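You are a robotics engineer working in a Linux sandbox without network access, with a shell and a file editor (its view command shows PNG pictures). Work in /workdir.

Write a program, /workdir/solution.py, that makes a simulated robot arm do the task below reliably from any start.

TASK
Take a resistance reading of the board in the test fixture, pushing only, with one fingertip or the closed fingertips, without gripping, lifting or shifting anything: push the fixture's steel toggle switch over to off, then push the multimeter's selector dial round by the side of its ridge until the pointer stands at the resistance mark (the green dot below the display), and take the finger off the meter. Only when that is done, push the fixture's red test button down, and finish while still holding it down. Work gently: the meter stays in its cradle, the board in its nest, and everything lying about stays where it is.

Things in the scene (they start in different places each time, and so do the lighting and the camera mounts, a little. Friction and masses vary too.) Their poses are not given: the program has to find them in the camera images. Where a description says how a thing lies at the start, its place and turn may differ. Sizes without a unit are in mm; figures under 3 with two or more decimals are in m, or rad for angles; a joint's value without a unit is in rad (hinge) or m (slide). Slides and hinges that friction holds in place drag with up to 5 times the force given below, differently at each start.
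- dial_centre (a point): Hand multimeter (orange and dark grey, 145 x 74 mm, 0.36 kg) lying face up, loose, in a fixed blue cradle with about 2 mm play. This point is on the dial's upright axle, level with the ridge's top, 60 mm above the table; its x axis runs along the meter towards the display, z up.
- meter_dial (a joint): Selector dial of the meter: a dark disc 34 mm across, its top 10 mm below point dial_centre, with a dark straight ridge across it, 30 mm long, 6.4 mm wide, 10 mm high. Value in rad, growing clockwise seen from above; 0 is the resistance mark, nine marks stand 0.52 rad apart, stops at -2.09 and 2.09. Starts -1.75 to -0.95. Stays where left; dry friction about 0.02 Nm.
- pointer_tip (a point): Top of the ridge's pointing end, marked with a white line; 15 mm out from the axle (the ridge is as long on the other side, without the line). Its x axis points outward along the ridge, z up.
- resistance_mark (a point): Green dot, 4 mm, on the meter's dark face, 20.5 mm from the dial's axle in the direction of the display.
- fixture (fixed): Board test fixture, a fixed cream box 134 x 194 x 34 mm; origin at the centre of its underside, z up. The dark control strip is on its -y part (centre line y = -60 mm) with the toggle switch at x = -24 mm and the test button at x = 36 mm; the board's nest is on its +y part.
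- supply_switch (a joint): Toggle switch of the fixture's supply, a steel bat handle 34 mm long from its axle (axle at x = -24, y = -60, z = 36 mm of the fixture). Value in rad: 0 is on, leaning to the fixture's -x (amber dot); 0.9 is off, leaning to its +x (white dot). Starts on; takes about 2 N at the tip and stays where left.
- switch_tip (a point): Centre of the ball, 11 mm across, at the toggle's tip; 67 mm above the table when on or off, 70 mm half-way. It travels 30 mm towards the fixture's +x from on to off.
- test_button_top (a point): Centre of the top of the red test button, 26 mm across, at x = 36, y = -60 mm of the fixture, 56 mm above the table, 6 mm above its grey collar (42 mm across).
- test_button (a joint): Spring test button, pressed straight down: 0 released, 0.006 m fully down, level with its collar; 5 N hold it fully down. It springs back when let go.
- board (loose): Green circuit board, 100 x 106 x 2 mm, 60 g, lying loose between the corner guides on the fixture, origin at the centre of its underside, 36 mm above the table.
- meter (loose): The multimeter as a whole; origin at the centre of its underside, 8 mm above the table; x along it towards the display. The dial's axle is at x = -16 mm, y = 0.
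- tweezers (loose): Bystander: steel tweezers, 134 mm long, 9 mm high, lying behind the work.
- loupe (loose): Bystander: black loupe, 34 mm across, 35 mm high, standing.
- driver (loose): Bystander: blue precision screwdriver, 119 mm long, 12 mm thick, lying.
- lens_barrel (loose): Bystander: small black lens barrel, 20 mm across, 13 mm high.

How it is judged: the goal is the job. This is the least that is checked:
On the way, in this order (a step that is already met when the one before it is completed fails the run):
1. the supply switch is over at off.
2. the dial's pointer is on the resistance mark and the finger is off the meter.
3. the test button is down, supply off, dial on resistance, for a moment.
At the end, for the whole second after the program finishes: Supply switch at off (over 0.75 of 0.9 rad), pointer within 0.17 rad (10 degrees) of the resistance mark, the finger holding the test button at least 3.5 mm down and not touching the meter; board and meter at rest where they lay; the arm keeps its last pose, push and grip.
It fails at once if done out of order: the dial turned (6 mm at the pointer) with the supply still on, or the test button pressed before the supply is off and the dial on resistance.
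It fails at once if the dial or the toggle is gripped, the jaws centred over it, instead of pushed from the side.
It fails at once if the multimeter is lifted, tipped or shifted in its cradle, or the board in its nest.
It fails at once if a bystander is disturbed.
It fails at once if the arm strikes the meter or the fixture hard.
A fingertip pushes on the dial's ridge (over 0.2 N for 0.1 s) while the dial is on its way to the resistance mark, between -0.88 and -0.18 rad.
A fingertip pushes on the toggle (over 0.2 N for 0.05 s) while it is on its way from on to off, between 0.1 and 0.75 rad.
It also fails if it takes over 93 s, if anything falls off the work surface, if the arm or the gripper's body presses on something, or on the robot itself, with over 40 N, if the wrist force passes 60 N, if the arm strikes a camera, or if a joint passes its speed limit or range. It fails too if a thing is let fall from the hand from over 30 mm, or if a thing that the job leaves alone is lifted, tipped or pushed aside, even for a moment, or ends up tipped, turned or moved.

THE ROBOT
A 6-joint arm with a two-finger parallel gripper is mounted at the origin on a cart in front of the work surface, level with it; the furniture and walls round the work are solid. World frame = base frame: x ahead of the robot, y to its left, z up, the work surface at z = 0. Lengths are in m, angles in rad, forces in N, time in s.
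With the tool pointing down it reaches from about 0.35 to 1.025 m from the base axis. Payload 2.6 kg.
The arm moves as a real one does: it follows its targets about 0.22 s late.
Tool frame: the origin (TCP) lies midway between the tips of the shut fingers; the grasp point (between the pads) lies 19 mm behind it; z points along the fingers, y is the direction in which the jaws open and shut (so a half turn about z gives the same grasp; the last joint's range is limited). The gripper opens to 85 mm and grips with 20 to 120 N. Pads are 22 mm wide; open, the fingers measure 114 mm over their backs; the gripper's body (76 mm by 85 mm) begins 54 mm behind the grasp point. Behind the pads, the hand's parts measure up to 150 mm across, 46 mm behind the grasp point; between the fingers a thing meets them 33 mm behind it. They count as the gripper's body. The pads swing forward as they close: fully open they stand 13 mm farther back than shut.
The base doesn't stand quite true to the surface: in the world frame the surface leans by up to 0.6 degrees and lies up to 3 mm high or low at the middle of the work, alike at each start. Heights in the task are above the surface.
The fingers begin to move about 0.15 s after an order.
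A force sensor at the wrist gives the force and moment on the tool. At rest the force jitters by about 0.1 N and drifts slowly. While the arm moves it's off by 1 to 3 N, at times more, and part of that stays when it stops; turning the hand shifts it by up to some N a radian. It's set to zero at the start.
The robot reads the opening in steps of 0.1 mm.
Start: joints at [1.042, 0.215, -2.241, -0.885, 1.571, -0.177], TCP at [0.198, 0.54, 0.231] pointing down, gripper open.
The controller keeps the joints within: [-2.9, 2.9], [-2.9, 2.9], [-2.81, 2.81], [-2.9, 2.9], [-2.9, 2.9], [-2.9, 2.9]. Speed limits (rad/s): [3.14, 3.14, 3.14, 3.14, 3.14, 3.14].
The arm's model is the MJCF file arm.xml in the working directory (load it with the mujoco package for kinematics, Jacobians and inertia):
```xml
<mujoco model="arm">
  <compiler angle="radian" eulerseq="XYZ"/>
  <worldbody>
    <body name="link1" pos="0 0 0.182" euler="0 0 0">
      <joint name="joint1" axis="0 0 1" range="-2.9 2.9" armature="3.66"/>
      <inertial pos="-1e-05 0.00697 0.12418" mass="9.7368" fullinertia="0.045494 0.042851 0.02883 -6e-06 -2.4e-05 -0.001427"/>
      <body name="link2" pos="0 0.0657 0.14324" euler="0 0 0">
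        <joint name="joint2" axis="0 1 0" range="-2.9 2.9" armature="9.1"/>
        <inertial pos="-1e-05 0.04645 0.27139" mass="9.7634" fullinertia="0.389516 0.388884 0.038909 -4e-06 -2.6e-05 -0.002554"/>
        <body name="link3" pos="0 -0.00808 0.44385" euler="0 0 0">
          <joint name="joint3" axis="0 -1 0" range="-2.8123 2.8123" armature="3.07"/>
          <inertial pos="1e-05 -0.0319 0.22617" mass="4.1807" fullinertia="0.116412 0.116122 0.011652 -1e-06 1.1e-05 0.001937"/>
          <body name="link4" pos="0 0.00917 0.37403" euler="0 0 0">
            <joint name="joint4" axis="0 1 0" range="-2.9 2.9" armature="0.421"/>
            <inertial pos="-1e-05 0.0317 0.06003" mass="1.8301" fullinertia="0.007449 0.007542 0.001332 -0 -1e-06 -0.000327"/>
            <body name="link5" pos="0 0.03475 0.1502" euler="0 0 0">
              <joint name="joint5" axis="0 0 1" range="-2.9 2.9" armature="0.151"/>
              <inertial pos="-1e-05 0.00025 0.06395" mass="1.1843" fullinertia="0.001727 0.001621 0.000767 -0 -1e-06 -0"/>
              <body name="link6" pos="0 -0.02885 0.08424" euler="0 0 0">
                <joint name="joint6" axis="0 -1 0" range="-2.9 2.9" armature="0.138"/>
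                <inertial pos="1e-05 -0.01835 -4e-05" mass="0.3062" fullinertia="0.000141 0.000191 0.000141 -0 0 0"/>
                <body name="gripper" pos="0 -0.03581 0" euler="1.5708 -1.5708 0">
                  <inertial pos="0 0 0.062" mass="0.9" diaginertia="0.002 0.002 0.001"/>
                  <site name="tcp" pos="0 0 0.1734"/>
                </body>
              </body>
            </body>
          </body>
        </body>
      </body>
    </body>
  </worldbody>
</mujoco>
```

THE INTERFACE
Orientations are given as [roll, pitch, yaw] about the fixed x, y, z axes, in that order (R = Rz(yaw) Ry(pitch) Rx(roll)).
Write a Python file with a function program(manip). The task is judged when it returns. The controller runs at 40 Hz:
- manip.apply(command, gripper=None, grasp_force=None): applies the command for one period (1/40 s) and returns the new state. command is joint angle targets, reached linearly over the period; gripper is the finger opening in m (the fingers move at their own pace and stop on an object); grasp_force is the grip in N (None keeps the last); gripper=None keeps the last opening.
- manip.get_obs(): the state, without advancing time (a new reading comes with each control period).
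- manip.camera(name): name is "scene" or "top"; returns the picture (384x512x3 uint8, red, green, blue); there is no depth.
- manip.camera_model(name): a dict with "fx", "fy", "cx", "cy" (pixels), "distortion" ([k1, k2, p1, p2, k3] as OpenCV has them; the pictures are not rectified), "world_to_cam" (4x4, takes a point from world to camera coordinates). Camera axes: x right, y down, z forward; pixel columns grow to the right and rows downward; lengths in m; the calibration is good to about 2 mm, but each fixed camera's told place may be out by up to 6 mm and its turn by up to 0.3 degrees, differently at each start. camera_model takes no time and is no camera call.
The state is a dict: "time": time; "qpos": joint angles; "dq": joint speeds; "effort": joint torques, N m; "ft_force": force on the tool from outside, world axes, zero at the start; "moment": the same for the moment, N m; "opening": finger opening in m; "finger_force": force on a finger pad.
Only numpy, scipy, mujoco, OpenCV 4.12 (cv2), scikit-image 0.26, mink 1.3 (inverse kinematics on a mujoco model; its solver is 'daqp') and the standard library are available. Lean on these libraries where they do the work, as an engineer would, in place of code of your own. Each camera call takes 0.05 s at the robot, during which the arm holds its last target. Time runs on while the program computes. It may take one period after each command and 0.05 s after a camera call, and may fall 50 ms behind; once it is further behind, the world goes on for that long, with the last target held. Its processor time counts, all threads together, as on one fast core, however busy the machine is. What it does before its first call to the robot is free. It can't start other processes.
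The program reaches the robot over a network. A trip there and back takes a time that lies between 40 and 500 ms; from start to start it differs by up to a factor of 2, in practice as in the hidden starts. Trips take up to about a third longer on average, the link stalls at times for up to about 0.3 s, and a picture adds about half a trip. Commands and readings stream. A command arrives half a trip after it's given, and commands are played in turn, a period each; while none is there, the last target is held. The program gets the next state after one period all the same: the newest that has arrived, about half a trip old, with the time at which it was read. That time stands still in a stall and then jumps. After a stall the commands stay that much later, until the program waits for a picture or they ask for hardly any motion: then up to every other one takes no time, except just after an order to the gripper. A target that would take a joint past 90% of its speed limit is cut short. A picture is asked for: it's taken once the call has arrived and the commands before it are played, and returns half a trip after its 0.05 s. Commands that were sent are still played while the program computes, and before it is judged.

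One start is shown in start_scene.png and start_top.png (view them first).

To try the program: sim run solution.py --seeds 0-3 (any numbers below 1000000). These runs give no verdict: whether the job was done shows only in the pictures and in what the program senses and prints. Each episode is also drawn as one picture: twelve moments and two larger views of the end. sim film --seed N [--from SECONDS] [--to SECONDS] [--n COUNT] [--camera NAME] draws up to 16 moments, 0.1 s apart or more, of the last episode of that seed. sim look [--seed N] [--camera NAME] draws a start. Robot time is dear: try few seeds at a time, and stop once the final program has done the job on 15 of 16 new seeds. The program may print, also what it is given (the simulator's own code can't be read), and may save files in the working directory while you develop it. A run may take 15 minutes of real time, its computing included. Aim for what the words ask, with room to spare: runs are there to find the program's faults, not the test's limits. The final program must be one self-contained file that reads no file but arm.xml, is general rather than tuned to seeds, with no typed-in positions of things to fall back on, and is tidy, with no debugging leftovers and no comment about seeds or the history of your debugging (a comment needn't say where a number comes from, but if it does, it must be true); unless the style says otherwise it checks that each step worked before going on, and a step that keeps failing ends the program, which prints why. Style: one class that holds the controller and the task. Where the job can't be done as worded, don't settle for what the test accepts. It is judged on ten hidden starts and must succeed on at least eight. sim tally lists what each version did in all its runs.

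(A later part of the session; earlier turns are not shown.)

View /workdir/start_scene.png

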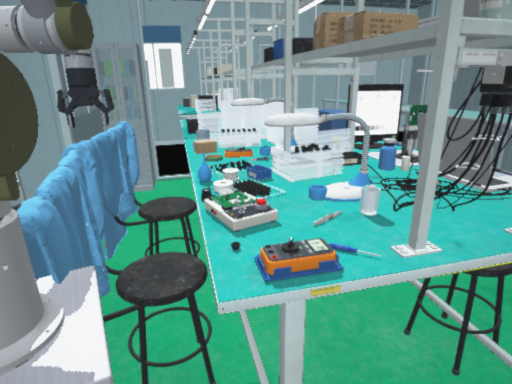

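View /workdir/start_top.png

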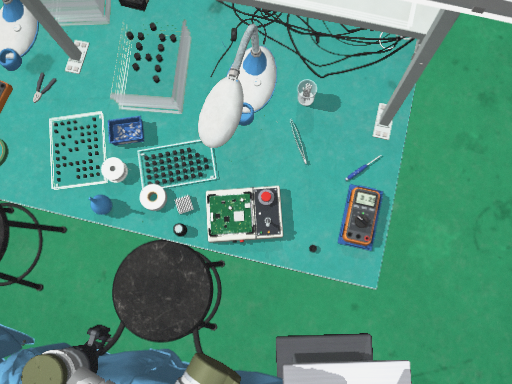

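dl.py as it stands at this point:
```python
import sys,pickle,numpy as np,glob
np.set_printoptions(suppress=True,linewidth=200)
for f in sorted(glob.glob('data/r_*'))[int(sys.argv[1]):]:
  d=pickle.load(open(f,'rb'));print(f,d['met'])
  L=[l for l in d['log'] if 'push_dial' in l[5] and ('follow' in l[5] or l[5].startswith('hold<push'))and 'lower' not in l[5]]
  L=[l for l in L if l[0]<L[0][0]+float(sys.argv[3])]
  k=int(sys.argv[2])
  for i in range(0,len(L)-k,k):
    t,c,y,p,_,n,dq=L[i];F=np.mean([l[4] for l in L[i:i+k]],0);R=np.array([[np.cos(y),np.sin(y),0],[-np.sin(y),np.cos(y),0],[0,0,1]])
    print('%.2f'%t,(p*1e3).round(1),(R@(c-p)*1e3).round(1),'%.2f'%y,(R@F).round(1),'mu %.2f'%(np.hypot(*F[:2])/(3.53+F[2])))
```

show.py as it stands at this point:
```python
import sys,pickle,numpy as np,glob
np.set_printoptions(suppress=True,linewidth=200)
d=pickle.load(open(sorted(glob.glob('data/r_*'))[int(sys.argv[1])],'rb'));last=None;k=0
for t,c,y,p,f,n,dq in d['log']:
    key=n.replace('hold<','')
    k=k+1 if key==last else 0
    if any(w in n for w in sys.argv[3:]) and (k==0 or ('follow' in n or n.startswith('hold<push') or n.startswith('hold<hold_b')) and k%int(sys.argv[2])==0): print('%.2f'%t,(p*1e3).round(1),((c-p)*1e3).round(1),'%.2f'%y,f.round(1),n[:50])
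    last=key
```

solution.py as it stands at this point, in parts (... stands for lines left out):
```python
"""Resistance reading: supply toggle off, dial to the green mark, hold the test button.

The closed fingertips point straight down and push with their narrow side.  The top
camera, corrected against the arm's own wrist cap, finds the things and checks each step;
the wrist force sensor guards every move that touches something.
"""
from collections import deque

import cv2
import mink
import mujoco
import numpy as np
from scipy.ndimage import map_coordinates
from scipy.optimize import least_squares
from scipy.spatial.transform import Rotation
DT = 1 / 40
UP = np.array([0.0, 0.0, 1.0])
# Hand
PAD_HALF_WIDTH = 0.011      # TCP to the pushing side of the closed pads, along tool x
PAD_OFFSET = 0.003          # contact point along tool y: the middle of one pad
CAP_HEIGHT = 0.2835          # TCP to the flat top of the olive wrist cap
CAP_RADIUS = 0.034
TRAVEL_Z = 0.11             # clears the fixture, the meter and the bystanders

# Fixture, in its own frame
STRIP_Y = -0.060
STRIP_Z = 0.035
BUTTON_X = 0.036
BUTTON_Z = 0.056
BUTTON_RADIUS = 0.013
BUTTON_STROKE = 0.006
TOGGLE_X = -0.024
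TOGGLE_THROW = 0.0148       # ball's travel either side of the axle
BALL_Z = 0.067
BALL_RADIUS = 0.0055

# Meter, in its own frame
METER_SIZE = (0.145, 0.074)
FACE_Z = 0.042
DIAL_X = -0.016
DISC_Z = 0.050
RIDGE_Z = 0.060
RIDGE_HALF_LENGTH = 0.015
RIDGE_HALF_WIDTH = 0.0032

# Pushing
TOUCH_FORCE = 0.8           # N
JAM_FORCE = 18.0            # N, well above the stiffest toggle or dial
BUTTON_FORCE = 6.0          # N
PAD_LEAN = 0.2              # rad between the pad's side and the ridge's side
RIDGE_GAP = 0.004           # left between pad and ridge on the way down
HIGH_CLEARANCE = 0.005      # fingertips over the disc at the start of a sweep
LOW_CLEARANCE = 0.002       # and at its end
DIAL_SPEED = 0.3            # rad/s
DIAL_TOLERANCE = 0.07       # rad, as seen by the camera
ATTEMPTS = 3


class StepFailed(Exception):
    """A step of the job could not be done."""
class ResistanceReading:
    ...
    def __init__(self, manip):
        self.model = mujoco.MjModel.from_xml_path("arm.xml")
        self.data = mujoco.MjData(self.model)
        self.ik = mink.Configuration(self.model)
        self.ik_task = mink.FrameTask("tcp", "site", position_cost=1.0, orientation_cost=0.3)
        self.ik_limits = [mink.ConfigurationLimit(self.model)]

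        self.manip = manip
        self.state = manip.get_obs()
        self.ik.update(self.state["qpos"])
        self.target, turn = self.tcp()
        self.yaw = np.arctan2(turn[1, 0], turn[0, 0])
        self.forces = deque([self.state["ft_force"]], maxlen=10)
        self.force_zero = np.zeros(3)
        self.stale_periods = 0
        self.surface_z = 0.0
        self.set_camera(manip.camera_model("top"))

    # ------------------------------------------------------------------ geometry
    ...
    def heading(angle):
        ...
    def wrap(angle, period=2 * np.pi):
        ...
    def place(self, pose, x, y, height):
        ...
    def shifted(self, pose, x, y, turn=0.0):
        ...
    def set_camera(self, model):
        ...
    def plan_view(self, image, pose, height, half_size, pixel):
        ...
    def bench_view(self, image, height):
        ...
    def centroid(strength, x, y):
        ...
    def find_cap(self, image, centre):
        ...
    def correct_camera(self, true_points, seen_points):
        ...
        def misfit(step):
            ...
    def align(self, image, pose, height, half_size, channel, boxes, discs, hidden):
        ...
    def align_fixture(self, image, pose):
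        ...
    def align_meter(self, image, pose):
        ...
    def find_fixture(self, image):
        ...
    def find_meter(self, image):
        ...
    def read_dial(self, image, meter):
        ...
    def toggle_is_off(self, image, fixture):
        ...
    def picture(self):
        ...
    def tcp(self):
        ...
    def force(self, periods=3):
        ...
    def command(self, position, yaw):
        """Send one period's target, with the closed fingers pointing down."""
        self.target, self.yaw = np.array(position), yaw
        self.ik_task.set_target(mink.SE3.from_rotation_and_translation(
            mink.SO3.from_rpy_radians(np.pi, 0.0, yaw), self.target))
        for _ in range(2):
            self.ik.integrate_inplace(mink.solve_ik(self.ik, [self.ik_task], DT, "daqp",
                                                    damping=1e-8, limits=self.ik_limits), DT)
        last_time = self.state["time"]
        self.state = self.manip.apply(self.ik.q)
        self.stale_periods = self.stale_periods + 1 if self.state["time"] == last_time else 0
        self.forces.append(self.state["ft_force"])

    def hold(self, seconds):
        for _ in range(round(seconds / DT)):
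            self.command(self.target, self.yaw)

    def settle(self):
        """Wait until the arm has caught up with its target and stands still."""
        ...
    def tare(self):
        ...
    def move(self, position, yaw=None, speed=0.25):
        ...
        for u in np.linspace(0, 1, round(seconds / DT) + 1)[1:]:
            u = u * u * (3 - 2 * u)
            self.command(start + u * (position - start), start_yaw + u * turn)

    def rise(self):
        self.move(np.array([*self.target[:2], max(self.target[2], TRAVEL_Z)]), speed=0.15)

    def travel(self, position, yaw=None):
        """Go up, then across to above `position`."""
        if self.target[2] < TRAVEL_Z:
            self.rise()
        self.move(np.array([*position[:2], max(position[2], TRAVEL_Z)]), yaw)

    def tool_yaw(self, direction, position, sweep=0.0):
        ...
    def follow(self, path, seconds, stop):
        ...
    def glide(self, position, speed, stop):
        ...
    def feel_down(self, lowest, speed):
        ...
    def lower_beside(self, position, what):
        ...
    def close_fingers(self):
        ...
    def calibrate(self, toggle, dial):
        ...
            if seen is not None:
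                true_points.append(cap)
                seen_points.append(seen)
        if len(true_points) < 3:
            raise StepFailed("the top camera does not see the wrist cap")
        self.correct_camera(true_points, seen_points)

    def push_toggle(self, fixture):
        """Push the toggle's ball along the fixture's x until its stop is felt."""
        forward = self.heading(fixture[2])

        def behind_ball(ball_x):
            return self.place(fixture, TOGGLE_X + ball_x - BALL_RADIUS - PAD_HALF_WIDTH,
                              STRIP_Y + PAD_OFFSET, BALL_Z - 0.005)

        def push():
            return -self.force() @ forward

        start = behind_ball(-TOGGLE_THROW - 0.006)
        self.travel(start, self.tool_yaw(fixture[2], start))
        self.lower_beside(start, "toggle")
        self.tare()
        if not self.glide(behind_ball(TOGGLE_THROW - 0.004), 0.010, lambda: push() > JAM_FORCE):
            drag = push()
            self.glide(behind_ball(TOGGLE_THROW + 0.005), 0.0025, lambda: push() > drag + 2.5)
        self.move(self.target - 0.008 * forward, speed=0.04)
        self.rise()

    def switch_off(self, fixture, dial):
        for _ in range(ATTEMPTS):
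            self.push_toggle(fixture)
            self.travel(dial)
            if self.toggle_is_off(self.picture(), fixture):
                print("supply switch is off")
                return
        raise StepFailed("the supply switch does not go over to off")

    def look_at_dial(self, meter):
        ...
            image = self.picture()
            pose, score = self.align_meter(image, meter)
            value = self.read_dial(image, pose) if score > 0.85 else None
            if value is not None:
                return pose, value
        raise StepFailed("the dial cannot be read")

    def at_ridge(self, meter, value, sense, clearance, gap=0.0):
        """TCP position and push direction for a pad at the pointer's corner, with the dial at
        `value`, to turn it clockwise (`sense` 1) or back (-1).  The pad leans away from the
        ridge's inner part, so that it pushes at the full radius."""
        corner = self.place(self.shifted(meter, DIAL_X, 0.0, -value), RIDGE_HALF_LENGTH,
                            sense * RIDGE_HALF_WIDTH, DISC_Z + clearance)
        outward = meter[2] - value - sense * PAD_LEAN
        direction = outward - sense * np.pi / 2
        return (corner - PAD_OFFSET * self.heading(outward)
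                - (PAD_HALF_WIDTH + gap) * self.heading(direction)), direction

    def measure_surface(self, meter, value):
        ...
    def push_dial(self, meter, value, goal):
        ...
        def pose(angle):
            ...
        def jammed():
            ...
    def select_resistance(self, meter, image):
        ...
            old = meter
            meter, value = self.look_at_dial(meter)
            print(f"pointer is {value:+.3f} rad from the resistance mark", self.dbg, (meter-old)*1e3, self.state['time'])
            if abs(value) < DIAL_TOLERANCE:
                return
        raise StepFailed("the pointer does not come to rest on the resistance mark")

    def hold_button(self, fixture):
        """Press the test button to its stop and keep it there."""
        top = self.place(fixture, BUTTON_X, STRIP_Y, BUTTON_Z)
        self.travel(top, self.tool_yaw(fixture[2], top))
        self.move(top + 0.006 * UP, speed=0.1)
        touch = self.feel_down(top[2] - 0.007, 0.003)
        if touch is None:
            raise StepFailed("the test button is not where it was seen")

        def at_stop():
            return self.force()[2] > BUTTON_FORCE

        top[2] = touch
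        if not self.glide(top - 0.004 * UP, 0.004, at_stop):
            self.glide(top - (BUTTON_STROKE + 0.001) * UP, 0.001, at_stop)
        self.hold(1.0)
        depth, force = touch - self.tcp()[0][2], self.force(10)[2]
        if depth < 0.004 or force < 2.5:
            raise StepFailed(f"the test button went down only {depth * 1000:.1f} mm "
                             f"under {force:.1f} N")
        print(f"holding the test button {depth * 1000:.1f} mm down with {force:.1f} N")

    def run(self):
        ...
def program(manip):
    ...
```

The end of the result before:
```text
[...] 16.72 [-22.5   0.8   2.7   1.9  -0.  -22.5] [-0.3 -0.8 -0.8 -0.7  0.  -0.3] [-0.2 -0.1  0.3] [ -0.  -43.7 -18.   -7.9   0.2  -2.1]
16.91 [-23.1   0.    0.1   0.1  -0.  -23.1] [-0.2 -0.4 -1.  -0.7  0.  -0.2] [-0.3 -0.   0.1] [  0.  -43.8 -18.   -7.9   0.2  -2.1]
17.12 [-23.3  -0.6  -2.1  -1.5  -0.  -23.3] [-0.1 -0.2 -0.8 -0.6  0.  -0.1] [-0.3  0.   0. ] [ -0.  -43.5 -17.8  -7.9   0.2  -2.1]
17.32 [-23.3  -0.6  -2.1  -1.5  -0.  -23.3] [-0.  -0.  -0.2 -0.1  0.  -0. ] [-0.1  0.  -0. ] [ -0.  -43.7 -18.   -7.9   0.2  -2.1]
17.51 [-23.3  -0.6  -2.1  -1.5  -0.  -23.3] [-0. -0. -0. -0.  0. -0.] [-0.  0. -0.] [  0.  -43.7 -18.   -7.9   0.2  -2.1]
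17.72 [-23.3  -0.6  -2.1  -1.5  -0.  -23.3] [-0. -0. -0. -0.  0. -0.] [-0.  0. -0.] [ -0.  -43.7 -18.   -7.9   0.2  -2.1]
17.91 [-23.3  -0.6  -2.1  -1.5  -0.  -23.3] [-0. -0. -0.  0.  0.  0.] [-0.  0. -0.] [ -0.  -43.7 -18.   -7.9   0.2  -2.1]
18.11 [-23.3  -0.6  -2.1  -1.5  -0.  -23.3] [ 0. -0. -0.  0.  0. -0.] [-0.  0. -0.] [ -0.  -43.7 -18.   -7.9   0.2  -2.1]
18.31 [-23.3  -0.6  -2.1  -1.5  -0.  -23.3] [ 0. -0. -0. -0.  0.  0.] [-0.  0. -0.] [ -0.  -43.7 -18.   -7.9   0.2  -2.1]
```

```bash
cd /workdir; python - <<'E'
s=open('solution.py').read()
def sub(a,b,new):
    global s
    i=s.index(a);j=s.index(b,i);s=s[:i]+new+s[j:]
s=s.replace("from collections import deque\n","from collections import deque\nfrom contextlib import contextmanager\n")
s=s.replace('''        self.stale_periods = 0
''','''        self.stale_periods = 0
        self.planned = deque([self.ik.q], maxlen=round(TRACKING_DELAY / DT))
        self.trimming = False
        self.trim = np.zeros(6)
''')
s=s.replace('''# Fixture, in''','''# Tracking under load
TRACKING_DELAY = 0.38       # s from a command to the reading of its effect
TRIM_GAIN = 1.6             # 1/s
TRIM_LIMIT = 0.012          # rad

# Fixture, in''')
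s=s.replace('''TOGGLE_THROW = 0.0148       # ball's travel either side of the axle
''','''TOGGLE_AXLE_Z = 0.036
TOGGLE_LENGTH = 0.034
TOGGLE_LEAN = 0.45          # rad either side of upright
TOGGLE_THROW = TOGGLE_LENGTH * np.sin(TOGGLE_LEAN)
''')
sub('''        last_time = self.state["time"]''',"        self.stale_periods = self",'''        self.planned.append(self.ik.q)
        if not self.trimming:
            self.trim *= 0.9
        elif not self.stale_periods:
            error = self.planned[0] - self.state["qpos"]
            self.trim = np.clip(self.trim + TRIM_GAIN * DT * error, -TRIM_LIMIT, TRIM_LIMIT)
        last_time = self.state["time"]
        self.state = self.manip.apply(self.ik.q + self.trim)
''')
s=s.replace('''    def hold(self''','''    @contextmanager
    def trimmed(self):
        """Integrate away the joint errors that load and joint friction cause during a push."""
        self.trimming = True
        try:
            yield
        finally:
            self.trimming = False

    def hold(self''')
sub("    def push_toggle","    def switch_off",'''    def push_toggle(self, fixture):
        """Push the toggle's ball along the fixture's x until its stop is felt.  The pad rises
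        and falls with the ball as it rolls: on a level path friction would wedge it."""
        forward = self.heading(fixture[2])

        def behind_ball(lean):
            x = TOGGLE_X + TOGGLE_LENGTH * np.sin(lean) - BALL_RADIUS - PAD_HALF_WIDTH
            z = TOGGLE_AXLE_Z + TOGGLE_LENGTH * np.cos(lean) + BALL_RADIUS * lean - BALL_OVERLAP
            return self.place(fixture, x, STRIP_Y + PAD_OFFSET, z)

        def sweep(first, last, speed, limit):
            return self.follow(lambda u: (behind_ball(first + u * (last - first)), self.yaw),
                               (last - first) / speed, lambda: -self.force() @ forward > limit)

        run_up, nearly_off = -TOGGLE_LEAN - 0.22, TOGGLE_LEAN - 0.06
        start = behind_ball(run_up)
        self.travel(start, self.tool_yaw(fixture[2], start))
        self.lower_beside(start, "toggle")
        self.tare()
        with self.trimmed():
            if not sweep(run_up, nearly_off, 0.25, JAM_FORCE):
                drag = -self.force(10) @ forward
                sweep(nearly_off, TOGGLE_LEAN + 0.2, 0.07, drag + 2.5)
        self.back_off(forward)

''')
s=s.replace('''    def travel(self''','''    def back_off(self, forward):
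        """Leave a thing that was pushed along `forward`, without dragging it upward."""
        self.move(self.target - 0.007 * forward, speed=0.03)
        self.hold(0.3)
        self.rise()

    def travel(self''')
sub("    def at_ridge","    def hold_button",'''    def ridge_corner(self, meter, value, sense, height):
        """The pointer's corner on which to push the dial clockwise (`sense` 1) or back (-1)."""
        return self.place(self.shifted(meter, DIAL_X, 0.0, -value), RIDGE_HALF_LENGTH,
                          sense * RIDGE_HALF_WIDTH, height)

    def at_ridge(self, meter, value, sense, clearance, lead=0.0):
        """TCP position and push direction that put one pad against that corner, or `lead`
        beyond it.  The pad leans away from the ridge, so that it pushes at the full radius."""
        outward = meter[2] - value - sense * PAD_LEAN
        direction = outward - sense * np.pi / 2
        return (self.ridge_corner(meter, value, sense, DISC_Z + clearance)
                - PAD_OFFSET * self.heading(outward)
                + (lead - PAD_HALF_WIDTH) * self.heading(direction)), direction

    def measure_surface(self, meter, value):
        """Touch the dial's disc beside the ridge to learn how high the surface lies here."""
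        first = value - DIAL_RUN_UP
        above, direction = self.at_ridge(meter, first, 1, HIGH_CLEARANCE)
        self.travel(above, self.tool_yaw(direction, above, first))
        self.lower_beside(above, "ridge")
        touch = self.feel_down(above[2] - 0.013, 0.002)
        self.command(np.array([*above[:2], self.tcp()[0][2] + 0.001]), self.yaw)
        if touch is None:
            self.rise()
            raise StepFailed("the dial's disc is not where it was seen")
        self.surface_z = touch - DISC_Z

    def push_dial(self, meter, value, lead):
        """Sweep the pointer from `value` to the green mark, the pad `lead` ahead of where the
        geometry puts it.  The pad sinks as it goes, so that its friction holds the meter down.
        Returns the farthest point that the pad's side reached and its direction there."""
        sense = -np.sign(value)
        first, nearly_there = value - sense * DIAL_RUN_UP, -sense * 0.08
        start, direction = self.at_ridge(meter, first, sense, HIGH_CLEARANCE, min(lead, 0.0))
        start_yaw = self.tool_yaw(direction, start, first)
        if self.target[2] < self.surface_z + RIDGE_Z:
            self.move(start, start_yaw, speed=0.03)
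        else:
            self.travel(start, start_yaw)
            self.lower_beside(start, "ridge")
        self.tare()

        def pose(angle):
            share = 1 - angle / first
            clearance = HIGH_CLEARANCE + share * (LOW_CLEARANCE - HIGH_CLEARANCE)
            ahead = min(lead, 0.0) + share * max(lead, 0.0)
            return self.at_ridge(meter, angle, sense, clearance, ahead)[0], start_yaw + first - angle

        def jammed():
            return np.linalg.norm(self.force()[:2]) > JAM_FORCE

        def sweep(a, b, speed):
            return self.follow(lambda u: pose(a + u * (b - a)), abs(b - a) / speed, jammed)

        end, forward = pose(0.0)[0], self.heading(direction + first)
        with self.trimmed():
            stuck = sweep(first, nearly_there, DIAL_SPEED) or sweep(nearly_there, 0.0, 0.1)
            if not stuck:
                self.follow(lambda u: pose(0.0), 1.5,
                            lambda: jammed() or (end - self.tcp()[0]) @ forward < 0.0003)
        reached = self.tcp()[0] + PAD_HALF_WIDTH * forward
        self.back_off(self.heading(direction + self.yaw - start_yaw))
        if stuck:
            raise StepFailed("the dial is jammed")
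        return reached, forward

    def select_resistance(self, meter, image):
        value = self.read_dial(image, meter)
        if value is None:
            meter, value = self.look_at_dial(meter)
        self.measure_surface(meter, value)
        meter = self.align_meter(image, meter)[0]
        lead = 0.0
        for _ in range(ATTEMPTS):
            sense = -np.sign(value)
            reached, forward = self.push_dial(meter, value, lead)
            old = meter
            meter, value = self.look_at_dial(meter)
            print(f"pointer is {value:+.3f} rad from the resistance mark", np.round(self.dbg,3), ((meter-old)*1e3).round(1), self.state['time'])
            # How far the pad went beyond the corner that it moved: give and sighting error.
            lead = (reached - self.ridge_corner(meter, value, sense, RIDGE_Z)) @ forward
            print('lead',lead)
            if abs(value) < DIAL_TOLERANCE:
                return
            lead = np.clip(lead, -0.003, 0.003) if value * sense < 0 else 0.0
        raise StepFailed("the pointer does not come to rest on the resistance mark")

''')
s=s.replace("RIDGE_GAP = 0.004           # left between pad and ridge on the way down\n","DIAL_RUN_UP = 0.32          # rad swept before the pad meets the ridge\n")
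s=s.replace("PAD_LEAN = 0.2 ","BALL_OVERLAP = 0.008        # fingertips below the ball's centre at half travel\nPAD_LEAN = 0.2 ")
s=s.replace("HIGH_CLEARANCE = 0.005 ","HIGH_CLEARANCE = 0.006 ").replace("DIAL_SPEED = 0.3 ","DIAL_SPEED = 0.25")
open('solution.py','w').write(s)
E
cat solution.py tail.py > dev.py; sim run dev.py --seeds 1-2;python dl.py -2 8 11;python show.py -1 8 push_toggle | grep -v lower_ | cut -c1-100
```

```text
seed 1: stopped at 42.93 s: the program stopped with an error, or used up its computing time (42.93 s)
  peaks (forces smoothed over 0.04 s; joint_speed as a share of its limit): {'wrist_N': 15.23, 'joint_speed': 0.3}
  printed:
    Traceback (most recent call last):
      File "/workdir/dev.py", line 685, in program
        try: t.run()
             ~~~~~^^
      File "/workdir/dev.py", line 659, in run
        self.select_resistance(meter, image)
        ~~~~~~~~~~~~~~~~~~~~~~^^^^^^^^^^^^^^
      File "/workdir/dev.py", line 615, in select_resistance
        reached, forward = self.push_dial(meter, value, lead)
        ^^^^^^^^^^^^^^^^
    TypeError: cannot unpack non-iterable NoneType object
    cal [-0.0014 -0.0043  0.0014 -0.0012  0.0014 -0.0005] [-0.02  0.08 -0.12 -0.07  0.14 -0.03  0.04  0.  ]
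    tog [ 1.55000e-02 -1.00000e-03  9.64262e+01  8.75016e+01]
    supply switch is off
    push_dial [ 0.5501 -0.0608 -0.0104] [-1.339  0.   ] surf -2.92
seed 2: stopped at 42.93 s: the program stopped with an error, or used up its computing time (42.93 s)
  peaks (forces smoothed over 0.04 s; joint_speed as a share of its limit): {'wrist_N': 15.57, 'joint_speed': 0.39}
  printed:
    Traceback (most recent call last):
      File "/workdir/dev.py", line 685, in program
        try: t.run()
             ~~~~~^^
      File "/workdir/dev.py", line 659, in run
        self.select_resistance(meter, image)
        ~~~~~~~~~~~~~~~~~~~~~~^^^^^^^^^^^^^^
      File "/workdir/dev.py", line 615, in select_resistance
        reached, forward = self.push_dial(meter, value, lead)
        ^^^^^^^^^^^^^^^^
    TypeError: cannot unpack non-iterable NoneType object
    cal [ 0.0014 -0.0018  0.0019  0.0006 -0.0041 -0.004 ] [ 0.01  0.07 -0.12 -0.03  0.04 -0.09  0.09  0.07]
    tog [1.500000e-02 1.000000e-03 1.256374e+02 7.923040e+01]
    supply switch is off
    push_dial [ 0.4544 -0.0068 -0.5099] [-1.575  0.   ] surf -2.25
seed 1 drawn, picture: /workdir/pics/film_13_1.png
seed 2 drawn, picture: /workdir/pics/film_13_2.png
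2 run
data/r_004.pkl [ 0.45435719 -0.0068286  -0.50994212]
32.83 [428.8  17.6  53.8] [-0.   0.1 -0. ] -0.39 [0.1 0.  0. ] mu 0.04
33.02 [428.7  17.6  53.7] [ 0.6  1.  -0.1] -0.44 [ 0.1 -0.  -0.1] mu 0.04
33.23 [428.3  17.7  53.5] [1.4 2.  0. ] -0.49 [ 0.4  0.2 -0.2] mu 0.12
33.42 [428.   17.8  53.2] [2.2 3.1 0.3] -0.54 [0.1 0.3 0.1] mu 0.08
33.62 [430.6  18.4  53.4] [ 0.8  2.1 -0.1] -0.59 [0.3 0.2 0. ] mu 0.10
33.83 [432.4  19.7  53.5] [ 0.5  0.9 -0.3] -0.64 [ 0.2  0.1 -0.2] mu 0.07
34.02 [433.6  20.4  53.5] [ 0.5  0.4 -0.3] -0.69 [0.2 0.5 0.1] mu 0.13
34.23 [434.5  20.8  53.3] [ 0.6  0.5 -0.3] -0.74 [0.1 0.5 0.1] mu 0.13
34.42 [435.2  20.9  53.2] [ 0.7  0.8 -0.3] -0.79 [ 0.1  0.4 -0.1] mu 0.12
34.62 [435.9  21.   53. ] [ 0.7  0.8 -0.2] -0.83 [-1.1 -0.   0.6] mu 0.27
34.83 [436.4  21.2  52.9] [ 1.   1.3 -0.2] -0.88 [-1.4 -0.3  1.1] mu 0.31
35.02 [437.3  21.2  52.8] [ 1.   1.5 -0.2] -0.93 [-1.6 -0.2  1. ] mu 0.35
35.23 [438.3  21.3  52.7] [ 0.9  1.5 -0.2] -0.98 [-2.1 -0.4  1.8] mu 0.39
35.42 [439.2  21.5  52.6] [ 1.1  1.5 -0.2] -1.03 [-4.4 -2.   3.9] mu 0.65
35.62 [439.9  21.8  52.4] [ 1.5  1.7 -0.1] -1.08 [-6.2 -3.   5.8] mu 0.74
35.82 [440.8  22.   52.3] [ 1.7  1.7 -0.1] -1.13 [-6.6 -3.5  6.4] mu 0.75
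36.02 [442.1  22.   52.2] [ 1.7  1.5 -0.1] -1.18 [-7.1 -3.6  6.5] mu 0.80
36.22 [443.3  21.9  52.2] [ 1.6  1.4 -0.2] -1.23 [-7.2 -3.7  6.6] mu 0.80
36.42 [444.6  21.7  52.1] [ 1.5  1.2 -0.3] -1.28 [-6.2 -3.7  5.9] mu 0.77
36.62 [445.6  21.4  51.9] [ 1.5  1.2 -0.1] -1.33 [-5.9 -3.8  5.2] mu 0.80
36.83 [446.5  21.2  51.7] [ 1.6  1.3 -0. ] -1.38 [-6.  -4.1  5. ] mu 0.85
37.02 [447.5  21.1  51.6] [ 1.8  1.3 -0.1] -1.43 [-6.2 -4.   5.3] mu 0.84
37.22 [448.4  20.8  51.6] [ 1.9  1.3 -0.1] -1.48 [-6.4 -4.2  5.4] mu 0.85
37.42 [449.4  20.5  51.5] [ 2.   1.3 -0.2] -1.53 [-6.  -3.9  4.8] mu 0.86
37.59 [450.2  20.4  51.4] [ 2.4  1.5 -0.2] -1.58 [-5.4 -3.9  5. ] mu 0.78
37.83 [451.2  20.2  51.4] [ 2.4  0.8 -0.2] -1.60 [-5.9 -4.2  5.3] mu 0.82
38.02 [451.7  19.9  51.3] [ 2.7  1.3 -0.3] -1.65 [-6.3 -4.   4.9] mu 0.89
38.23 [452.4  19.4  51.4] [ 2.7  1.5 -0.4] -1.70 [-6.9 -4.4  5.6] mu 0.90
38.42 [453.3  18.4  51.3] [ 2.4  1.5 -0.4] -1.75 [-7.1 -4.4  5.9] mu 0.88
38.62 [454.2  17.2  51.3] [ 1.9  1.3 -0.5] -1.80 [-7.2 -4.5  6.1] mu 0.89
38.83 [455.1  16.2  51.2] [ 1.6  1.1 -0.5] -1.85 [-7.4 -4.1  6.4] mu 0.86
39.02 [456.1  15.2  51.2] [ 1.4  0.8 -0.6] -1.90 [-7.6 -3.8  6.7] mu 0.83
39.22 [456.9  14.3  51.2] [ 1.4  0.6 -0.7] -1.95 [-7.6 -3.5  7.1] mu 0.78
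39.42 [457.7  13.4  51.1] [ 1.3  0.5 -0.8] -2.00 [-8.1 -3.2  7.5] mu 0.79
39.62 [458.4  12.4  51.1] [ 1.3  0.3 -0.9] -2.05 [-8.4 -2.8  8.1] mu 0.76
39.82 [459.   11.5  51. ] [ 1.4  0.3 -0.9] -2.10 [-8.8 -2.6  8.6] mu 0.76
40.02 [459.6  10.6  51. ] [ 1.4  0.2 -1. ] -2.15 [-8.9 -2.   9.2] mu 0.72
40.22 [460.1   9.7  51. ] [ 1.5  0.2 -1. ] -2.20 [-9.8 -1.5  9.5] mu 0.76
40.38 [460.5   8.9  50.9] [ 1.3 -0.2 -1. ] -2.22 [-10.5  -0.6   8.6] mu 0.86
40.62 [461.    7.8  50.8] [ 1.  -0.8 -0.9] -2.24 [-11.    0.5   8.7] mu 0.90
40.82 [461.1   7.3  50.8] [ 0.9 -0.9 -1. ] -2.26 [-11.4   1.3   8.8] mu 0.93
41.02 [461.2   6.8  50.8] [ 0.9 -1.  -1. ] -2.28 [-11.5   2.1   9. ] mu 0.94
41.23 [461.3   6.4  50.8] [ 0.6 -1.3 -1. ] -2.28 [-12.3   2.9   9.2] mu 1.00
data/r_005.pkl [ 0.55012028 -0.06081604 -0.01040901]
32.93 [518.8 -47.3  53.2] [-0.2 -0.2 -0.1] -0.13 [ 0. -0.  0.] mu 0.01
33.14 [518.8 -47.3  53.2] [ 0.3  0.7 -0.2] -0.18 [ 0.2 -0.   0.2] mu 0.05
33.33 [518.6 -47.3  53. ] [ 1.1  1.6 -0.1] -0.23 [-0.1  0.1 -0.2] mu 0.03
33.53 [518.6 -47.3  52.7] [ 1.5  2.5 -0. ] -0.28 [-0.1  0.3 -0. ] mu 0.08
33.73 [520.1 -47.6  53.1] [ 0.4  3.2 -0.5] -0.33 [-0.1  0.2 -0.2] mu 0.07
33.93 [521.4 -45.9  53.3] [ 0.2  2.1 -0.9] -0.38 [ 0.1 -0.  -0.1] mu 0.02
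34.14 [522.5 -44.2  53.5] [ 0.3  0.9 -1.1] -0.43 [-0.3  0.  -0.1] mu 0.07
34.33 [523.4 -43.3  53.5] [ 0.4  0.6 -1.3] -0.48 [-0.4  0.1  0. ] mu 0.11
34.53 [523.7 -42.7  52.4] [ 1.   0.8 -0.3] -0.53 [-0.4  0.2  0.2] mu 0.11
34.73 [524.1 -42.1  51.4] [1.4 1.  0.6] -0.58 [-0.3  0.2 -0.1] mu 0.10
34.93 [524.9 -41.7  51.1] [1.5 1.2 0.8] -0.63 [-1.  -0.1  0.3] mu 0.26
35.13 [525.6 -41.4  51. ] [1.6 1.4 0.7] -0.68 [-1.6 -0.3  0.2] mu 0.45
35.33 [526.7 -41.2  51.1] [1.4 1.4 0.5] -0.73 [-1.7 -0.  -0.2] mu 0.49
35.54 [527.9 -40.9  51.2] [1.1 1.4 0.3] -0.78 [-2.2 -0.6 -0.3] mu 0.71
35.73 [528.6 -40.7  51.1] [1.3 1.6 0.3] -0.83 [-3.9 -2.4  0.3] mu 1.21
35.93 [529.4 -40.6  51. ] [1.3 1.9 0.2] -0.88 [-5.5 -4.7  0.9] mu 1.65
36.13 [530.3 -40.3  51. ] [1.4 1.9 0.1] -0.93 [-6.  -4.9  0.6] mu 1.88
36.33 [531.4 -40.1  51.1] [ 1.4  1.8 -0. ] -0.98 [-5.7 -5.1 -0. ] mu 2.20
36.53 [532.7 -39.9  51.2] [ 1.4  1.6 -0.3] -1.03 [-6.2 -5.1 -0.1] mu 2.38
36.74 [533.9 -39.8  51.1] [ 1.3  1.4 -0.3] -1.08 [-6.3 -5.2  0.3] mu 2.13
36.94 [535.2 -39.8  51. ] [ 1.2  1.1 -0.3] -1.13 [-6.6 -5.   1. ] mu 1.84
37.13 [536.4 -39.8  51. ] [ 1.2  1.  -0.4] -1.18 [-6.8 -4.7  1.1] mu 1.80
37.34 [537.6 -40.   50.9] [ 1.2  0.8 -0.5] -1.23 [-6.9 -4.4  1.7] mu 1.56
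37.53 [538.7 -40.2  50.8] [ 1.1  0.8 -0.5] -1.28 [-6.7 -4.7  2.1] mu 1.44
37.74 [539.8 -40.5  50.8] [ 1.1  0.7 -0.6] -1.33 [-6.5 -4.9  2.7] mu 1.30
37.94 [540.8 -40.7  50.7] [ 1.1  0.7 -0.6] -1.38 [-6.5 -5.1  2.9] mu 1.29
38.13 [541.7 -40.9  50.6] [ 1.3  0.7 -0.6] -1.43 [-6.5 -4.7  3.5] mu 1.14
38.34 [542.7 -41.1  50.5] [ 1.5  0.7 -0.6] -1.48 [-6.7 -4.8  4.3] mu 1.05
38.53 [543.6 -41.3  50.4] [ 1.8  0.7 -0.7] -1.53 [-7.1 -4.6  4.2] mu 1.10
38.74 [544.6 -41.4  50.2] [ 2.2  0.7 -0.6] -1.58 [-6.8 -4.8  4.9] mu 0.99
38.92 [545.4 -41.6  50.1] [ 2.5  0.8 -0.6] -1.63 [-7.4 -4.9  5.2] mu 1.00
39.13 [546.3 -42.   50. ] [ 2.7  0.9 -0.7] -1.68 [-7.5 -5.   5.8] mu 0.97
39.33 [547.2 -42.3  49.9] [ 2.9  0.7 -0.6] -1.71 [-7.8 -4.5  5.7] mu 0.98
39.54 [547.9 -42.6  49.7] [ 2.9  0.3 -0.5] -1.73 [-8.8 -3.9  6.2] mu 0.98
39.73 [548.5 -43.1  49.8] [ 2.7  0.1 -0.6] -1.75 [-10.1  -3.4   6.1] mu 1.11
39.85 [548.8 -43.4  49.8] [ 2.7  0.1 -0.7] -1.77 [-11.  -2.   6.] mu 1.17
40.13 [549.5 -44.2  49.9] [ 2.2 -0.5 -0.8] -1.78 [-12.   -1.2   6.1] mu 1.26
40.33 [549.8 -44.6  49.9] [ 1.9 -0.9 -0.8] -1.78 [-12.7  -0.1   6. ] mu 1.33
40.54 [550.  -44.9  49.9] [ 1.6 -1.2 -0.8] -1.78 [-13.3   1.1   6.1] mu 1.38
40.73 [550.  -45.1  49.9] [ 1.4 -1.2 -0.8] -1.78 [-13.8   1.7   6.4] mu 1.39
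40.93 [550.  -45.2  49.9] [ 1.3 -1.3 -0.8] -1.78 [-14.    2.2   6.7] mu 1.39
41.14 [550.  -45.3  49.9] [ 1.2 -1.3 -0.8] -1.78 [-14.2   2.6   7.1] mu 1.36
41.33 [550.  -45.3  49.8] [ 1.2 -1.3 -0.7] -1.78 [-14.2   2.5   7.5] mu 1.31
9.69 [406.5 118.8 110.8] [-0.6  0.1 -0.8] -0.00 [-1.4  0.3  0.2] move<travel<push_toggle<push_toggle
12.77 [402.9 117.   55.1] [ 0.1  0.  -4.2] -0.32 [-0.8 -0.   0.4] hold<settle<tare<push_toggle<push_
13.39 [403.  117.   51.1] [-0.1  0.  -0.1] -0.32 [-0.2  0.1  0.2] hold<tare<push_toggle<push_toggle<
13.54 [403. 117.  51.] [ 0.1 -0.   0.1] -0.32 [ 0.1  0.1 -0. ] follow<sweep<push_toggle<push_toggle<
13.75 [403.1 117.   51. ] [ 1.4 -0.4  1.4] -0.32 [-0.  0. -0.] follow<sweep<push_toggle<push_toggle<
13.94 [403.6 117.   50.8] [ 2.2 -0.9  2.8] -0.32 [-0.1  0.2 -0.8] follow<sweep<push_toggle<push_togg
14.13 [404.6 116.4  52.2] [ 2.6 -0.8  2.6] -0.32 [-0.2  0.2 -0.4] follow<sweep<push_toggle<push_togg
14.35 [406.4 115.9  54.3] [ 2.1 -0.7  1.5] -0.32 [-0.2 -0.1 -0.2] follow<sweep<push_toggle<push_togg
14.54 [407.9 115.4  55.7] [ 2.2 -0.7  1.2] -0.32 [-0.1  0.4 -0.4] follow<sweep<push_toggle<push_togg
14.74 [409.3 114.9  56.7] [ 2.3 -0.7  1.1] -0.32 [-0.1 -0.1 -0.1] follow<sweep<push_toggle<push_togg
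14.94 [410.1 114.6  57.1] [ 3.  -0.9  1.5] -0.32 [-2.4  1.2 -1.4] follow<sweep<push_toggle<push_togg
15.15 [410.5 114.5  57.3] [ 4.1 -1.3  2. ] -0.32 [-6.5  1.8 -2.5] follow<sweep<push_toggle<push_togg
15.35 [412.2 114.   58.3] [ 3.9 -1.3  1.8] -0.32 [-6.8  1.9 -0.8] follow<sweep<push_toggle<push_togg
15.53 [414.  113.4  59.2] [ 3.7 -1.3  1.4] -0.32 [-7.5  1.9 -0.1] follow<sweep<push_toggle<push_togg
15.74 [416.1 112.8  60.1] [ 3.2 -1.1  1. ] -0.32 [-7.9  1.9  0.6] follow<sweep<push_toggle<push_togg
15.94 [417.8 112.3  60.8] [ 3.1 -1.1  0.8] -0.32 [-7.8  1.3  1.4] follow<sweep<push_toggle<push_togg
16.14 [419.6 111.7  61.4] [ 2.9 -1.1  0.5] -0.32 [-8.   0.9  1.7] follow<sweep<push_toggle<push_togg
16.35 [421.6 111.1  61.9] [ 2.6 -1.   0.3] -0.32 [-7.9  0.9  2.2] follow<sweep<push_toggle<push_togg
16.54 [423.3 110.5  62.3] [ 2.5 -1.   0.1] -0.32 [-8.   1.1  2.8] follow<sweep<push_toggle<push_togg
16.74 [425.  110.   62.5] [ 2.4 -0.9 -0.1] -0.32 [-7.6  1.1  3.3] follow<sweep<push_toggle<push_togg
16.94 [426.7 109.4  62.7] [ 2.3 -0.9 -0.3] -0.32 [-7.5  0.9  3.6] follow<sweep<push_toggle<push_togg
17.14 [428.3 108.9  62.8] [ 2.2 -0.9 -0.4] -0.32 [-7.4  0.9  3.8] follow<sweep<push_toggle<push_togg
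17.34 [429.9 108.4  62.7] [ 2.2 -0.9 -0.5] -0.32 [-7.1  0.6  3.5] follow<sweep<push_toggle<push_togg
17.55 [431.6 107.8  62.6] [ 2.1 -0.8 -0.7] -0.32 [-7.   0.7  4.5] follow<sweep<push_toggle<push_togg
17.73 [433.  107.4  62.5] [ 2.2 -0.9 -0.8] -0.32 [-6.6  0.9  4.9] follow<sweep<push_toggle<push_togg
17.94 [434.6 106.8  62.2] [ 1.1 -0.5 -0.7] -0.32 [-6.5  0.7  5.5] follow<sweep<push_toggle<push_togg
18.14 [435.8 106.4  61.9] [ 0.3 -0.2 -0.5] -0.32 [-6.2  0.2  5.3] follow<sweep<push_toggle<push_togg
18.34 [436.4 106.2  61.8] [ 0.2 -0.2 -0.5] -0.32 [-6.   0.5  5.7] follow<sweep<push_toggle<push_togg
18.53 [436.7 106.1  61.7] [ 0.2 -0.2 -0.5] -0.32 [-6.2  0.4  5.8] follow<sweep<push_toggle<push_togg
18.74 [437.1 106.   61.6] [ 0.3 -0.2 -0.6] -0.32 [-6.1  0.4  5.4] follow<sweep<push_toggle<push_togg
18.95 [437.4 105.9  61.5] [ 0.3 -0.2 -0.6] -0.32 [-5.8  0.3  5. ] follow<sweep<push_toggle<push_togg
19.13 [437.7 105.8  61.4] [ 0.4 -0.3 -0.7] -0.32 [-6.   0.2  5. ] follow<sweep<push_toggle<push_togg
19.34 [438.1 105.7  61.3] [ 0.5 -0.3 -0.7] -0.32 [-6.1  0.4  4.4] follow<sweep<push_toggle<push_togg
19.54 [438.5 105.5  61.2] [ 0.5 -0.3 -0.8] -0.32 [-6.4  0.2  4. ] follow<sweep<push_toggle<push_togg
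19.74 [438.6 105.5  61.2] [ 0.8 -0.4 -0.9] -0.32 [-9.   0.7  6.2] follow<sweep<push_toggle<push_togg
19.84 [438.6 105.5  61.1] [ 0.8 -0.4 -0.9] -0.32 [-10.1   0.9   7.1] move<back_off<push_toggle<push_
20.18 [438.7 105.5  61.1] [-5.9  1.8 -0.9] -0.32 [-12.2   1.1   8.5] hold<back_off<push_toggle<push_
20.49 [437.2 105.   62.3] [-4.4  2.2 -1.8] -0.32 [ 0.2 -0.2 -0.3] move<rise<back_off<push_toggle<pus
```

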